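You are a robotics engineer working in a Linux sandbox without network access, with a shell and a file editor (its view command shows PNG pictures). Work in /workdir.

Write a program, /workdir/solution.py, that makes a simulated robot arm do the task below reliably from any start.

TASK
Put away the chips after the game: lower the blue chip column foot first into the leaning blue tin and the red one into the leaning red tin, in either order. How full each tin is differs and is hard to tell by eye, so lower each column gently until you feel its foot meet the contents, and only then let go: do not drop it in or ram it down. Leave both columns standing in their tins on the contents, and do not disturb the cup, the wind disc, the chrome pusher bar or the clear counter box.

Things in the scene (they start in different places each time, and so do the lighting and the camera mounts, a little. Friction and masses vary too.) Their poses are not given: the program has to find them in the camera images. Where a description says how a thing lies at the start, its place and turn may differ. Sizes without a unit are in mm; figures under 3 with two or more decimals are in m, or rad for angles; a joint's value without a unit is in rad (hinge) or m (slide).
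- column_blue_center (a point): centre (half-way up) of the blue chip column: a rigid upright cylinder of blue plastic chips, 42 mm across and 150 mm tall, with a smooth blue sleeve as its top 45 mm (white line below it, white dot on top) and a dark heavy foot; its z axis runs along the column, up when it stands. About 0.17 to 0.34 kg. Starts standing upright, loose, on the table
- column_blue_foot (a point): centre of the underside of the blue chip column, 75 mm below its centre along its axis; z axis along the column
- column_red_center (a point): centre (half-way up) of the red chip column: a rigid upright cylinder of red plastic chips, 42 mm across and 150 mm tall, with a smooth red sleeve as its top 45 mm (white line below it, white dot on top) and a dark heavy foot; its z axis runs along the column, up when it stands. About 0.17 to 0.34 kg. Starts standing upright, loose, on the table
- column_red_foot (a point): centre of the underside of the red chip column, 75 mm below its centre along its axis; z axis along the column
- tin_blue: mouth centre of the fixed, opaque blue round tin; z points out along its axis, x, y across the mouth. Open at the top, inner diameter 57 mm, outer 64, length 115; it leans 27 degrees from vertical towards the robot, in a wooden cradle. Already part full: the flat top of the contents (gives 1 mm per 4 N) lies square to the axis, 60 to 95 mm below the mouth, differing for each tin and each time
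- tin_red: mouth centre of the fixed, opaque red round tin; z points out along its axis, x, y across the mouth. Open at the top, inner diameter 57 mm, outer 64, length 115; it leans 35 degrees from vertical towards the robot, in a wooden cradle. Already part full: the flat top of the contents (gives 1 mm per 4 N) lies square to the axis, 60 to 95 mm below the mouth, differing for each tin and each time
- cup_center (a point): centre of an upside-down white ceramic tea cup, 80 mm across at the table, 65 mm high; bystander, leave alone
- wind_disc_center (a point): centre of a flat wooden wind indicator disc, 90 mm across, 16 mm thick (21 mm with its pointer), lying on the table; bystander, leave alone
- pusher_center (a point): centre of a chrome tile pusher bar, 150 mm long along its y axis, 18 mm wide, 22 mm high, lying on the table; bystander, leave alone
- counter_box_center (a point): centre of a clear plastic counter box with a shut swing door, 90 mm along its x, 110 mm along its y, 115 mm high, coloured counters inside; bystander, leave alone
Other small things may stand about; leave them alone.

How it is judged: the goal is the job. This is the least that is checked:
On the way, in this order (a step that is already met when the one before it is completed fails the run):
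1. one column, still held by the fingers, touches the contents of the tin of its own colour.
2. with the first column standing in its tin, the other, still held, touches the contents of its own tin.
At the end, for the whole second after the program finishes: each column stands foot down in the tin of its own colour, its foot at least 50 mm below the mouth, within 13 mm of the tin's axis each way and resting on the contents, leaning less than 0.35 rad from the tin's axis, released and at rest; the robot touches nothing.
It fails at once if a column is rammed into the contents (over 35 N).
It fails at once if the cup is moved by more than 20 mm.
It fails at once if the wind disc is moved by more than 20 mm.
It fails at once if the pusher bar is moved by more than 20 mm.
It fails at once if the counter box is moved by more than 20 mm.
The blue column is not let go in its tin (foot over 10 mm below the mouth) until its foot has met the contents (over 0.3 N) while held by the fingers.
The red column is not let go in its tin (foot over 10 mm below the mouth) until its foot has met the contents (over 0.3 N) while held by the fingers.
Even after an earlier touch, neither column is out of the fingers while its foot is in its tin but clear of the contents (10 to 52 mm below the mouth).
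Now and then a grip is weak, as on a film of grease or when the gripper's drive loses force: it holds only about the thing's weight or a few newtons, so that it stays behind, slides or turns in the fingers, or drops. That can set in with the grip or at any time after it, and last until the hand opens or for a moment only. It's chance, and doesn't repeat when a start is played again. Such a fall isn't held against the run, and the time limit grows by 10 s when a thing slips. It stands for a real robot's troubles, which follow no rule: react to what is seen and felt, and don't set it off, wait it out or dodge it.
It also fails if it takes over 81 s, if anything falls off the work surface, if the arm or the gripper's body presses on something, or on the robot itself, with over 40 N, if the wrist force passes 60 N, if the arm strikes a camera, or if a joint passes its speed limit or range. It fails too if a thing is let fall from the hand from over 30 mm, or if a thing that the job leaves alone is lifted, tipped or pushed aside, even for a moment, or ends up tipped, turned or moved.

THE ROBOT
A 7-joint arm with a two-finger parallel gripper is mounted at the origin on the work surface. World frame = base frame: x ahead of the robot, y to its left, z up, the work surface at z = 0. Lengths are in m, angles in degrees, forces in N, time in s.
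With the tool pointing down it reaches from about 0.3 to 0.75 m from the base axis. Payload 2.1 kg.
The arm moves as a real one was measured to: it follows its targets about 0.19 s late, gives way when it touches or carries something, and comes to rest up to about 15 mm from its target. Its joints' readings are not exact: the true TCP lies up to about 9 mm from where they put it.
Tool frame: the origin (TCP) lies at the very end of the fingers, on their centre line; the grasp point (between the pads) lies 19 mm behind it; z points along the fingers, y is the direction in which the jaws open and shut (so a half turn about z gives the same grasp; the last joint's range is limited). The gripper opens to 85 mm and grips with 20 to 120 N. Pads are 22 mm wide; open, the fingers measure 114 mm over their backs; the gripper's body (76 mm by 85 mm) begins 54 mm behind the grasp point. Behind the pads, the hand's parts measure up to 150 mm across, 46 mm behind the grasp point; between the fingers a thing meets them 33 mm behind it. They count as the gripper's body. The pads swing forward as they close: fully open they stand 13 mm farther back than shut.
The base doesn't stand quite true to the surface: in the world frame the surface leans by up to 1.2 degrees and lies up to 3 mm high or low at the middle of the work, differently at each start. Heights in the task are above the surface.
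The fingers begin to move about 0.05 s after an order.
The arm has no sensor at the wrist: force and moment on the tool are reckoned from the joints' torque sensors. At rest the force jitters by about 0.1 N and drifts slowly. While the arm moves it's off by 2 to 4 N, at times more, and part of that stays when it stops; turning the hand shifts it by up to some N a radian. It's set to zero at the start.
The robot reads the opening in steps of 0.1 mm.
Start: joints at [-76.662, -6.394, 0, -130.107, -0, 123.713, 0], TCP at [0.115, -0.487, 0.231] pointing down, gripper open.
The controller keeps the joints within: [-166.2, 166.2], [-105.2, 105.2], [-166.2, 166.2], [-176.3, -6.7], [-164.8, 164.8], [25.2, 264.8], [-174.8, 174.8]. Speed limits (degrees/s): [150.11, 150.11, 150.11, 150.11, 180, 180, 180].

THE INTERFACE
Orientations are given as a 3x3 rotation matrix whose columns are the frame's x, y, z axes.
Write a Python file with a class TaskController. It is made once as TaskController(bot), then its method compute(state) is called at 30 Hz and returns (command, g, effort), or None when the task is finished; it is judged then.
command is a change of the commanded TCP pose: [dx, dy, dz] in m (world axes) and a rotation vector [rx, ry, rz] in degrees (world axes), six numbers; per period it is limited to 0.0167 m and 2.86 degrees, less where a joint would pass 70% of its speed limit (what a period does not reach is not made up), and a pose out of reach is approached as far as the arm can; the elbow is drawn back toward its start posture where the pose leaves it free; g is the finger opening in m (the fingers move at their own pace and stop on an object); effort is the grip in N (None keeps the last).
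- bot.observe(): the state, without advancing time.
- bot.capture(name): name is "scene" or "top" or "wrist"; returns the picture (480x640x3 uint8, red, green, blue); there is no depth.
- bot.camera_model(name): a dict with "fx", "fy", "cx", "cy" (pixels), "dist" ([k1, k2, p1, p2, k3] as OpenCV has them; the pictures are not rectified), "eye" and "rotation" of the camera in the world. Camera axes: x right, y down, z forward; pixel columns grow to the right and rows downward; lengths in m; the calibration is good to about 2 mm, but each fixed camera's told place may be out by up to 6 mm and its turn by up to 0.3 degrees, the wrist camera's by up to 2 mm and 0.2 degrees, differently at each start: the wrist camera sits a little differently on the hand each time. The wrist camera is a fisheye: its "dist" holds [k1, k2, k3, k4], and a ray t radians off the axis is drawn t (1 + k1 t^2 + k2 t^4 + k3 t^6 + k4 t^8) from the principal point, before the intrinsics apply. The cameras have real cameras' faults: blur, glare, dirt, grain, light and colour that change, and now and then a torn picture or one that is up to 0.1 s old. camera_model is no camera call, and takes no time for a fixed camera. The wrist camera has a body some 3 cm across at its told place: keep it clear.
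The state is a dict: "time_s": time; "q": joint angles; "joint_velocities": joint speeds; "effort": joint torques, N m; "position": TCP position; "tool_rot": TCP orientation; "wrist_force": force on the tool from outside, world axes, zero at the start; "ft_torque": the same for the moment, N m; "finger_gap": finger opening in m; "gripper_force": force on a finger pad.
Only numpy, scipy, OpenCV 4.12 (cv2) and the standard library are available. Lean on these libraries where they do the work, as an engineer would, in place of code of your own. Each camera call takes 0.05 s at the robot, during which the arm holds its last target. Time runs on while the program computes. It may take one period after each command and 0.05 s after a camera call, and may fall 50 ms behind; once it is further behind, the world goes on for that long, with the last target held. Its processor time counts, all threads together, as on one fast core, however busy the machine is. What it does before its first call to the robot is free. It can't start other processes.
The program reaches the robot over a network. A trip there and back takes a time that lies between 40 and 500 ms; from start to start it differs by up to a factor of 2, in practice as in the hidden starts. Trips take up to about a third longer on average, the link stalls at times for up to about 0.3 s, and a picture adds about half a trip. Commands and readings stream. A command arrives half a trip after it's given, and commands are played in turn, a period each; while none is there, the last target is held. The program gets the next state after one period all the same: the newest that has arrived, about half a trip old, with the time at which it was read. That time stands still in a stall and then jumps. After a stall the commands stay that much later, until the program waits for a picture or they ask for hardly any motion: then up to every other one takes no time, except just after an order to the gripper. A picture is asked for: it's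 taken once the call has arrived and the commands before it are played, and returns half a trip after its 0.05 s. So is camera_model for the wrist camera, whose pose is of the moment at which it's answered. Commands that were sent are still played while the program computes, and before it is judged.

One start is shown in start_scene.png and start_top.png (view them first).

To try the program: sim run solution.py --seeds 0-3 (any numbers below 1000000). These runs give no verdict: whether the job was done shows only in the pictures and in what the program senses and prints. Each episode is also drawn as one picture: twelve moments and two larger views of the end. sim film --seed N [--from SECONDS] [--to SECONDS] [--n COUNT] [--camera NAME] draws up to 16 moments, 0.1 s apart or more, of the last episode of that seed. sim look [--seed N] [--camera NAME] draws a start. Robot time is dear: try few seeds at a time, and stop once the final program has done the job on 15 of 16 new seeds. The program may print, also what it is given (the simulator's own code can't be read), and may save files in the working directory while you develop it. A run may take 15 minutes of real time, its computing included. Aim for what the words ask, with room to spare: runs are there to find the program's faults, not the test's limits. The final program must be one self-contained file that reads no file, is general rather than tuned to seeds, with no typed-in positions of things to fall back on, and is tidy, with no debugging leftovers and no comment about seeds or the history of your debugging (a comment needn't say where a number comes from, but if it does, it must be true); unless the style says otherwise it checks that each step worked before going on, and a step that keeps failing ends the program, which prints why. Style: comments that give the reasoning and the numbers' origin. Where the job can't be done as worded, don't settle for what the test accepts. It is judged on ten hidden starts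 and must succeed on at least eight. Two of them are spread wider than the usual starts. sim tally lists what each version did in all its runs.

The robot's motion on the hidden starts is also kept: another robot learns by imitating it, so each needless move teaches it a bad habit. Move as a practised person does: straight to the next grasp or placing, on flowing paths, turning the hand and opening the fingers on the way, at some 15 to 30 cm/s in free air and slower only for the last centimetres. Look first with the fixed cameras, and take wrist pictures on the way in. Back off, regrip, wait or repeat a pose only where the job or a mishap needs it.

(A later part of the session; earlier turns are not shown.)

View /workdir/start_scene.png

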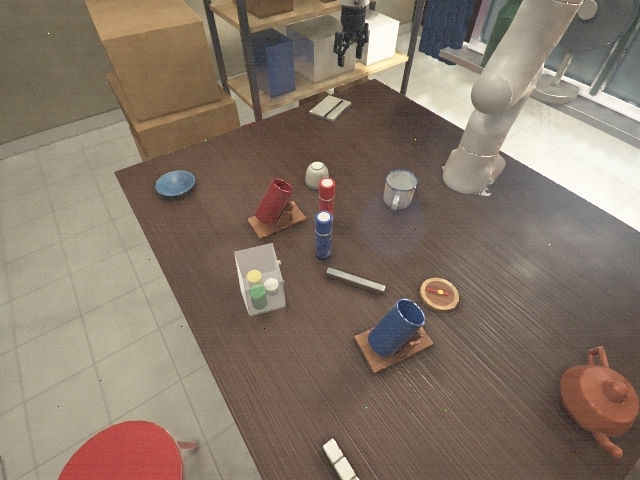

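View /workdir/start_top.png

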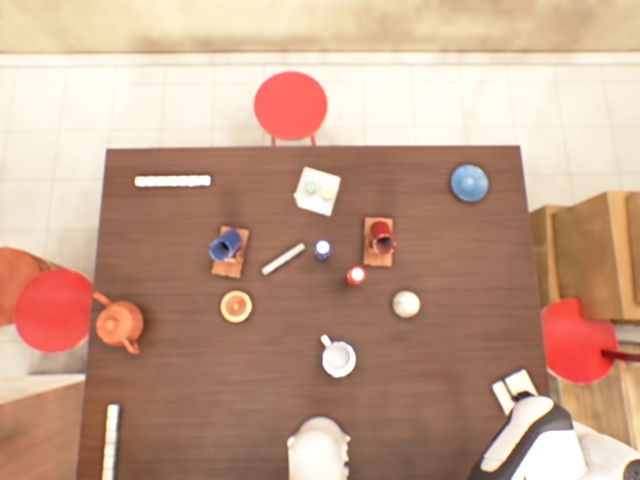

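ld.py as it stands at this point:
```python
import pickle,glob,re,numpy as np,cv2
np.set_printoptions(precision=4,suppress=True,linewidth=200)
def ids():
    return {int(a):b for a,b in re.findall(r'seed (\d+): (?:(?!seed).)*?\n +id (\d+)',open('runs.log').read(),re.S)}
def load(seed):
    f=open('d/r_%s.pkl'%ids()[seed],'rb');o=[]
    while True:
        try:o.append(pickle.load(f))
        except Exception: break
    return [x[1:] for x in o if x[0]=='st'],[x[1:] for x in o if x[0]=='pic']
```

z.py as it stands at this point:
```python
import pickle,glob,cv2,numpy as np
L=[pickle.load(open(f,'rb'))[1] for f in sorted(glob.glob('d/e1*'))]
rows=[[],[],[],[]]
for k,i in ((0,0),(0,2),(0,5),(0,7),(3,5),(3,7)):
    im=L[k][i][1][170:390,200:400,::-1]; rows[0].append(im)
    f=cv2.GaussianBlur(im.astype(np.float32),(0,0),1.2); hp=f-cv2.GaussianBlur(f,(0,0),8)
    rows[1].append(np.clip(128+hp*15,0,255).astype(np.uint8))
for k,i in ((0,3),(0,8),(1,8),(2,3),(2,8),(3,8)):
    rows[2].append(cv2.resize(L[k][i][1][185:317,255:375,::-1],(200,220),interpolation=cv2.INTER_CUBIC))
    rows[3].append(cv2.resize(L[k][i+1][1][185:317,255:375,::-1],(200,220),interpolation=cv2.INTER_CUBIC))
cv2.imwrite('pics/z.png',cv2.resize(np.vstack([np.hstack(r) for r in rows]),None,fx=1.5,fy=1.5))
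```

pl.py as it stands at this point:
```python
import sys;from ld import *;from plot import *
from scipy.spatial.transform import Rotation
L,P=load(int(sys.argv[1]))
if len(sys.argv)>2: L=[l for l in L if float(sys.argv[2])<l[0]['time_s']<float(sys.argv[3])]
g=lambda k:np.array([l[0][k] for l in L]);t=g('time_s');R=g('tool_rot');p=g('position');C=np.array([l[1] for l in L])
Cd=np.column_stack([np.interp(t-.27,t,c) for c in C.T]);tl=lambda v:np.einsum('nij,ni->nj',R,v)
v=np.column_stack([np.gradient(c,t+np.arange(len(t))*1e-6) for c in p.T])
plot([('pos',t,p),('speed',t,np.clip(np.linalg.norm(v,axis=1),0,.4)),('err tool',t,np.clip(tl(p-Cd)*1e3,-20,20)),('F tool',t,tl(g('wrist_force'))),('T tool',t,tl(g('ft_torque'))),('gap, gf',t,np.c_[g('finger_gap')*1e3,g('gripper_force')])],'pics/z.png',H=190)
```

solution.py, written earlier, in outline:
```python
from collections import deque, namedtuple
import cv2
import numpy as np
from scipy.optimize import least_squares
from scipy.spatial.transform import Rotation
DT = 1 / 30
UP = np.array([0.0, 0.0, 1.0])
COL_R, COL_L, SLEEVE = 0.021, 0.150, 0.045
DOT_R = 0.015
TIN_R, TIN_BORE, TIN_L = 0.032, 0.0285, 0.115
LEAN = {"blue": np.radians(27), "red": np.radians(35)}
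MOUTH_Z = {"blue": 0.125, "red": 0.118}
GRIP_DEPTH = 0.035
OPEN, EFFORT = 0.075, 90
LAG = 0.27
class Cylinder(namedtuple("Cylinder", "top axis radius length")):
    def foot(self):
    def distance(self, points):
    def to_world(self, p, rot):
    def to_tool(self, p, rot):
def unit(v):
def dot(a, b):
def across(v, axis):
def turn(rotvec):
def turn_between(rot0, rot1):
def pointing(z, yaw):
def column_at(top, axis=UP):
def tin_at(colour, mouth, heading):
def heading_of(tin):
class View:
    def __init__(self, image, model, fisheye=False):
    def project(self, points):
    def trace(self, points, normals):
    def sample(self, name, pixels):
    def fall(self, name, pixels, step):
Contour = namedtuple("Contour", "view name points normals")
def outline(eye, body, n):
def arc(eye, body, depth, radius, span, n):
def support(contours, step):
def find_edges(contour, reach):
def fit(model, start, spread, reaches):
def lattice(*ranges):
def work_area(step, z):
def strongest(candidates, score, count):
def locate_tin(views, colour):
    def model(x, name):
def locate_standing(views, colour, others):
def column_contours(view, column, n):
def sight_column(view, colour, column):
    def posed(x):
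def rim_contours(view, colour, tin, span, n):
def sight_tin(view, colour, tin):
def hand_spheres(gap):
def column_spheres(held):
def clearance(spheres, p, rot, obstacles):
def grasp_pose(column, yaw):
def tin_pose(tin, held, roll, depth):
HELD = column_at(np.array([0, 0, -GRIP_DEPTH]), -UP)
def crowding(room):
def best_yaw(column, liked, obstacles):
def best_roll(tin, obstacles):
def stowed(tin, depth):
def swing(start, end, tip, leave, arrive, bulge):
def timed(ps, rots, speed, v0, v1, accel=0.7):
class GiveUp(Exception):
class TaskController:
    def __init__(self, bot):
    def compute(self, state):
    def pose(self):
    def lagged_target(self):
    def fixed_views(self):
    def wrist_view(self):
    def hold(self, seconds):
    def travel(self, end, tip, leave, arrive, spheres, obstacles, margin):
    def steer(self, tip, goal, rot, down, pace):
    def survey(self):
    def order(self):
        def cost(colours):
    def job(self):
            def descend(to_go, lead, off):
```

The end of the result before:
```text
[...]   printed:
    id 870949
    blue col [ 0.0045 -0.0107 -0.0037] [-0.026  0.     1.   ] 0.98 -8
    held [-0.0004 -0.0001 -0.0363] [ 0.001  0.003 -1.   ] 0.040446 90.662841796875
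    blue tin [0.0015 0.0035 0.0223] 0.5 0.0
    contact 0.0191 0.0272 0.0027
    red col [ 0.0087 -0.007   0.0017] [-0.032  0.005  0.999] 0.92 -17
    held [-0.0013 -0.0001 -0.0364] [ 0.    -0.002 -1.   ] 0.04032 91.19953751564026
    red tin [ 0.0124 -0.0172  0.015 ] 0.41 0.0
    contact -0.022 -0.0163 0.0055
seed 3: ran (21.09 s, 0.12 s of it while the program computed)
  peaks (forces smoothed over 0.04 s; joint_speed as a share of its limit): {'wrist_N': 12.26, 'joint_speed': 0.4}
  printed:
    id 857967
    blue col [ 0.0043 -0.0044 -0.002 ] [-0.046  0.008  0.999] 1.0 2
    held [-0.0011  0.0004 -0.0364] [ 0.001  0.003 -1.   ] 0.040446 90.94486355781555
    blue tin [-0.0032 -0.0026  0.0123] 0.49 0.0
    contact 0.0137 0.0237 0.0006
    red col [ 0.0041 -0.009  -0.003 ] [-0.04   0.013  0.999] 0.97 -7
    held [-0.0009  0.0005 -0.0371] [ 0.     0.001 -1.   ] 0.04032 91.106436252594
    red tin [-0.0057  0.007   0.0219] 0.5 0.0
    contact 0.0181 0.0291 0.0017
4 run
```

```bash
cd /workdir; cat > z.py <<'E'
from ld import *
rows=[]
for s in range(4):
    L,P=load(s);W=[p for p in P if p[0]=='wrist']
    rows.append(np.hstack([W[i][1][110:480,190:460,::-1] for i in (0,1,2,3,4,5,6)]))
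cv2.imwrite('pics/z2.png',np.vstack(rows))
E
python3 z.py; python3 pl.py 1
```

View /workdir/pics/z2.png

View /workdir/pics/z.png

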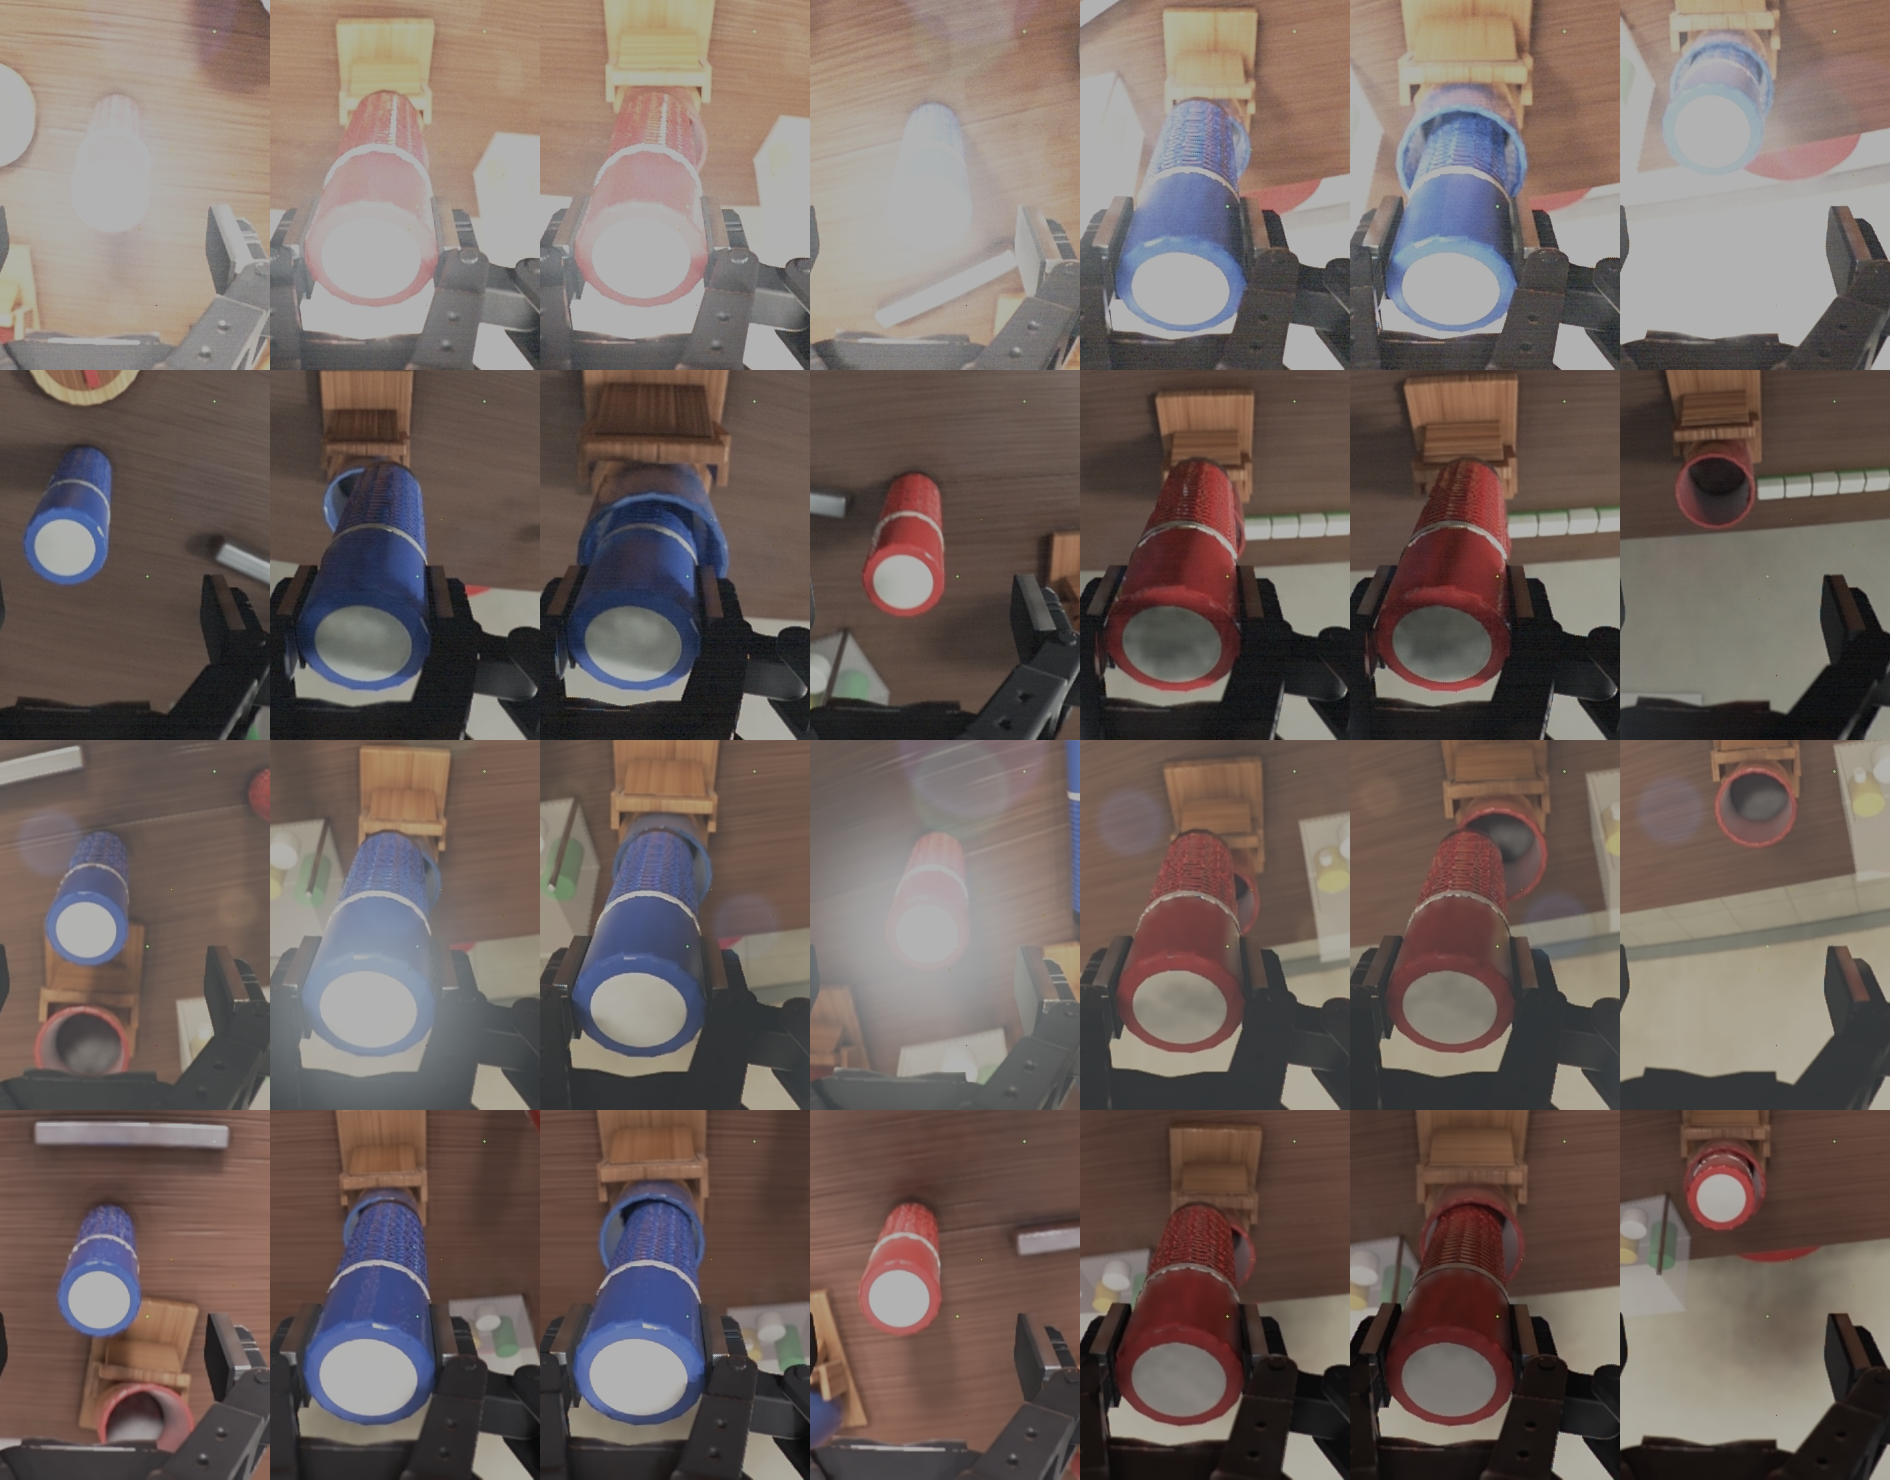

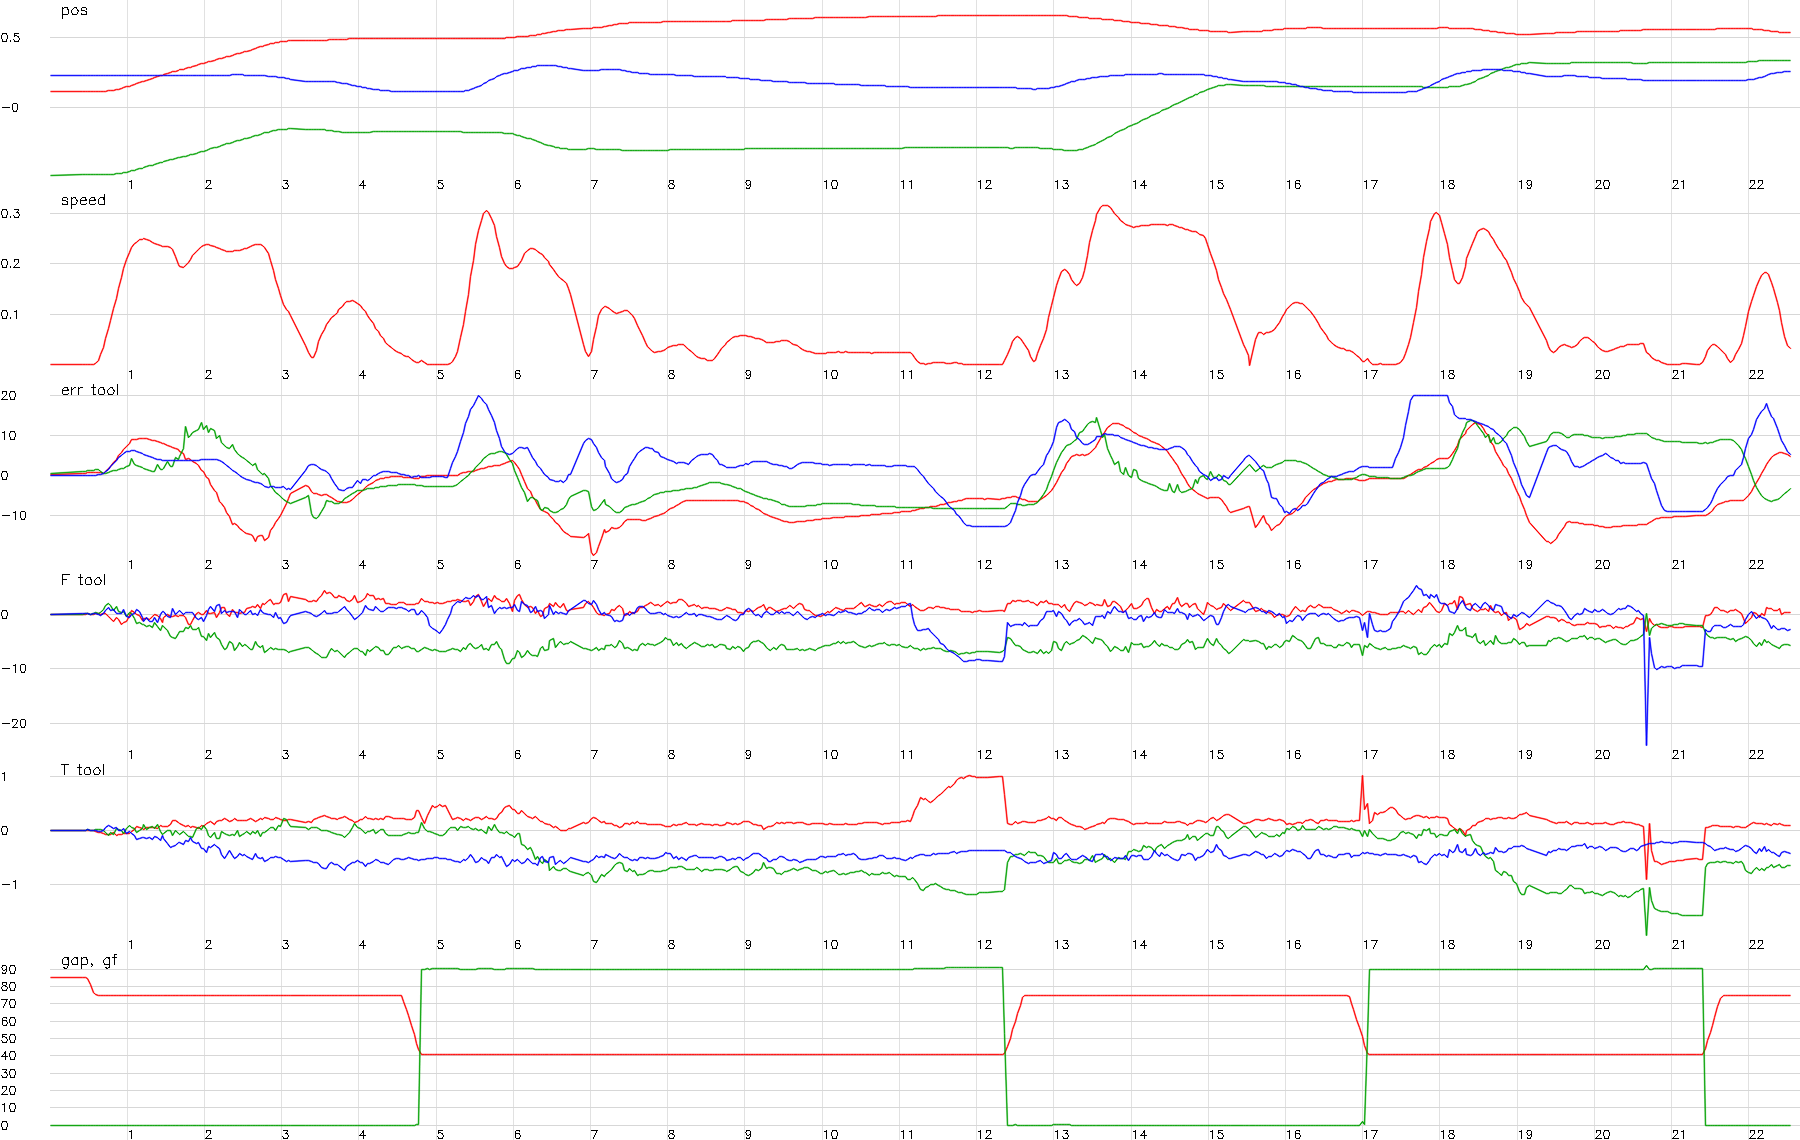

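```bash
cd /workdir; cat > vv.py <<'E'
from ld import *
import solution as S
from solution import *
def wv(P):
    _,im,st,lens,objs,held=P
    p,rot=st['position'],st['tool_rot']
    return View(im,dict(lens,eye=p+rot@lens['eye'],rotation=rot@lens['rotation']),True),p,rot
def draw(im,cons,box=(190,110,460,480),z=1.5):
    im=cv2.resize(im[box[1]:box[3],box[0]:box[2],::-1],None,fx=z,fy=z,interpolation=cv2.INTER_CUBIC)
    for c in cons:
        for u in c.view.project(c.points).reshape(-1,2): cv2.circle(im,tuple(np.round(((u-box[:2]+.5)*z-.5)*8).astype(int)),8,(0,255,0),-1,cv2.LINE_AA,3)
    return im
def sheet(ims,n,fn='pics/z.png'):
    ims=ims+[0*ims[0]]*(-len(ims)%n); cv2.imwrite(fn,np.vstack([np.hstack(ims[i:i+n]) for i in range(0,len(ims),n)]))
E
cat > z.py <<'E'
from vv import *
ims=[]
for s in range(4):
    L,P=load(s);W=[p for p in P if p[0]=='wrist']
    for i in (0,1,3,4):
        v,p,rot=wv(W[i])
        if i in(1,4): c=HELD.to_world(p,rot)
        else:
            c=min((Cylinder(*c) for c in W[i][4]['columns'].values()),key=lambda c:np.linalg.norm(c.top-p)); c=sight_column(v,'red',c)[0]
        def con(x):
            col=column_at(x[...,:3],unit(c.axis+x[...,3:5]@rot[:,:2].T)); e=lambda k:x[...,k,None,None]
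            return [Contour(v,'any',*outline(v.eye,col,16)),Contour(v,'white',*arc(v.eye,col,0,e(5),180,32)),
              Contour(v,'white',arc(v.eye,col,e(6),.0215,60,12)[0],np.broadcast_to(c.axis,col.top.shape[:-1]+(12,3))),
              Contour(v,'white',arc(v.eye,col,e(7),.0215,60,12)[0],np.broadcast_to(-c.axis,col.top.shape[:-1]+(12,3)))]
        x,q=fit(con,np.r_[c.top,0,0,.015,.045,.048],np.array([.005]*3+[.03]*2+[.002]*3),(10,6,3,2,2))
        print(s,i,(x[:3]-p)@rot,x[3:],round(q,2),c.axis@rot)
        ims.append(draw(W[i][1],con(x),z=1.3))
sheet(ims[:15],5)
E
python3 z.py
```

View /workdir/pics/z.png

```text
0 0 [0.0177 0.0006 0.0453] [-0.0234 -0.016   0.0209  0.0357  0.0531] 0.64 [-0.01    0.0029 -0.9999]
0 1 [-0.0004  0.0005 -0.0343] [ 0.001  -0.0001  0.016   0.0408  0.0505] 0.81 [-0. -0. -1.]
0 3 [-0.0162 -0.0057  0.0439] [-0.0249 -0.0029  0.0144  0.0428  0.0507] 0.51 [-0.0165 -0.0017 -0.9999]
0 4 [ 0.0035  0.0005 -0.0389] [0.0041 0.0083 0.0165 0.0573 0.0572] 0.52 [ 0.  0. -1.]
1 0 [0.0052 0.0229 0.0405] [0.0002 0.0003 0.015  0.0404 0.049 ] 0.93 [-0.0026 -0.0307 -0.9995]
1 1 [ 0.0021  0.0028 -0.0393] [0.0207 0.0262 0.0154 0.0435 0.0486] 0.82 [ 0. -0. -1.]
1 3 [0.024  0.0097 0.0398] [0.0029 0.0015 0.0152 0.0407 0.0503] 0.92 [-0.033  -0.0188 -0.9993]
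1 4 [-0.0012  0.0029 -0.037 ] [-0.0032  0.0215  0.0175  0.0366  0.0436] 0.54 [ 0. -0. -1.]
2 0 [0.0144 0.0133 0.0457] [0.0058 0.0021 0.0154 0.042  0.0509] 0.93 [-0.0386 -0.0099 -0.9992]
2 1 [ 0.0025  0.0013 -0.0366] [0.0185 0.0158 0.0157 0.0441 0.0505] 0.85 [-0. -0. -1.]
2 3 [ 0.0134 -0.0024  0.0393] [0.0064 0.0006 0.0155 0.0378 0.0508] 0.95 [-0.0379  0.0304 -0.9988]
2 4 [ 0.0043  0.0012 -0.0329] [0.0371 0.0199 0.0156 0.0433 0.0491] 0.87 [-0. -0. -1.]
3 0 [0.0134 0.0066 0.0437] [ 0.0061 -0.0001  0.0155  0.0393  0.0496] 0.98 [-0.06   -0.0222 -0.998 ]
3 1 [ 0.0017  0.0013 -0.0366] [0.0232 0.0235 0.0157 0.0424 0.0484] 0.92 [-0. -0. -1.]
3 3 [0.0124 0.0116 0.0431] [ 0.0009 -0.001   0.0153  0.0389  0.0507] 0.95 [-0.0524 -0.0232 -0.9984]
3 4 [ 0.0052  0.0015 -0.0332] [0.017  0.011  0.0157 0.0451 0.0512] 0.79 [ 0. -0. -1.]
```

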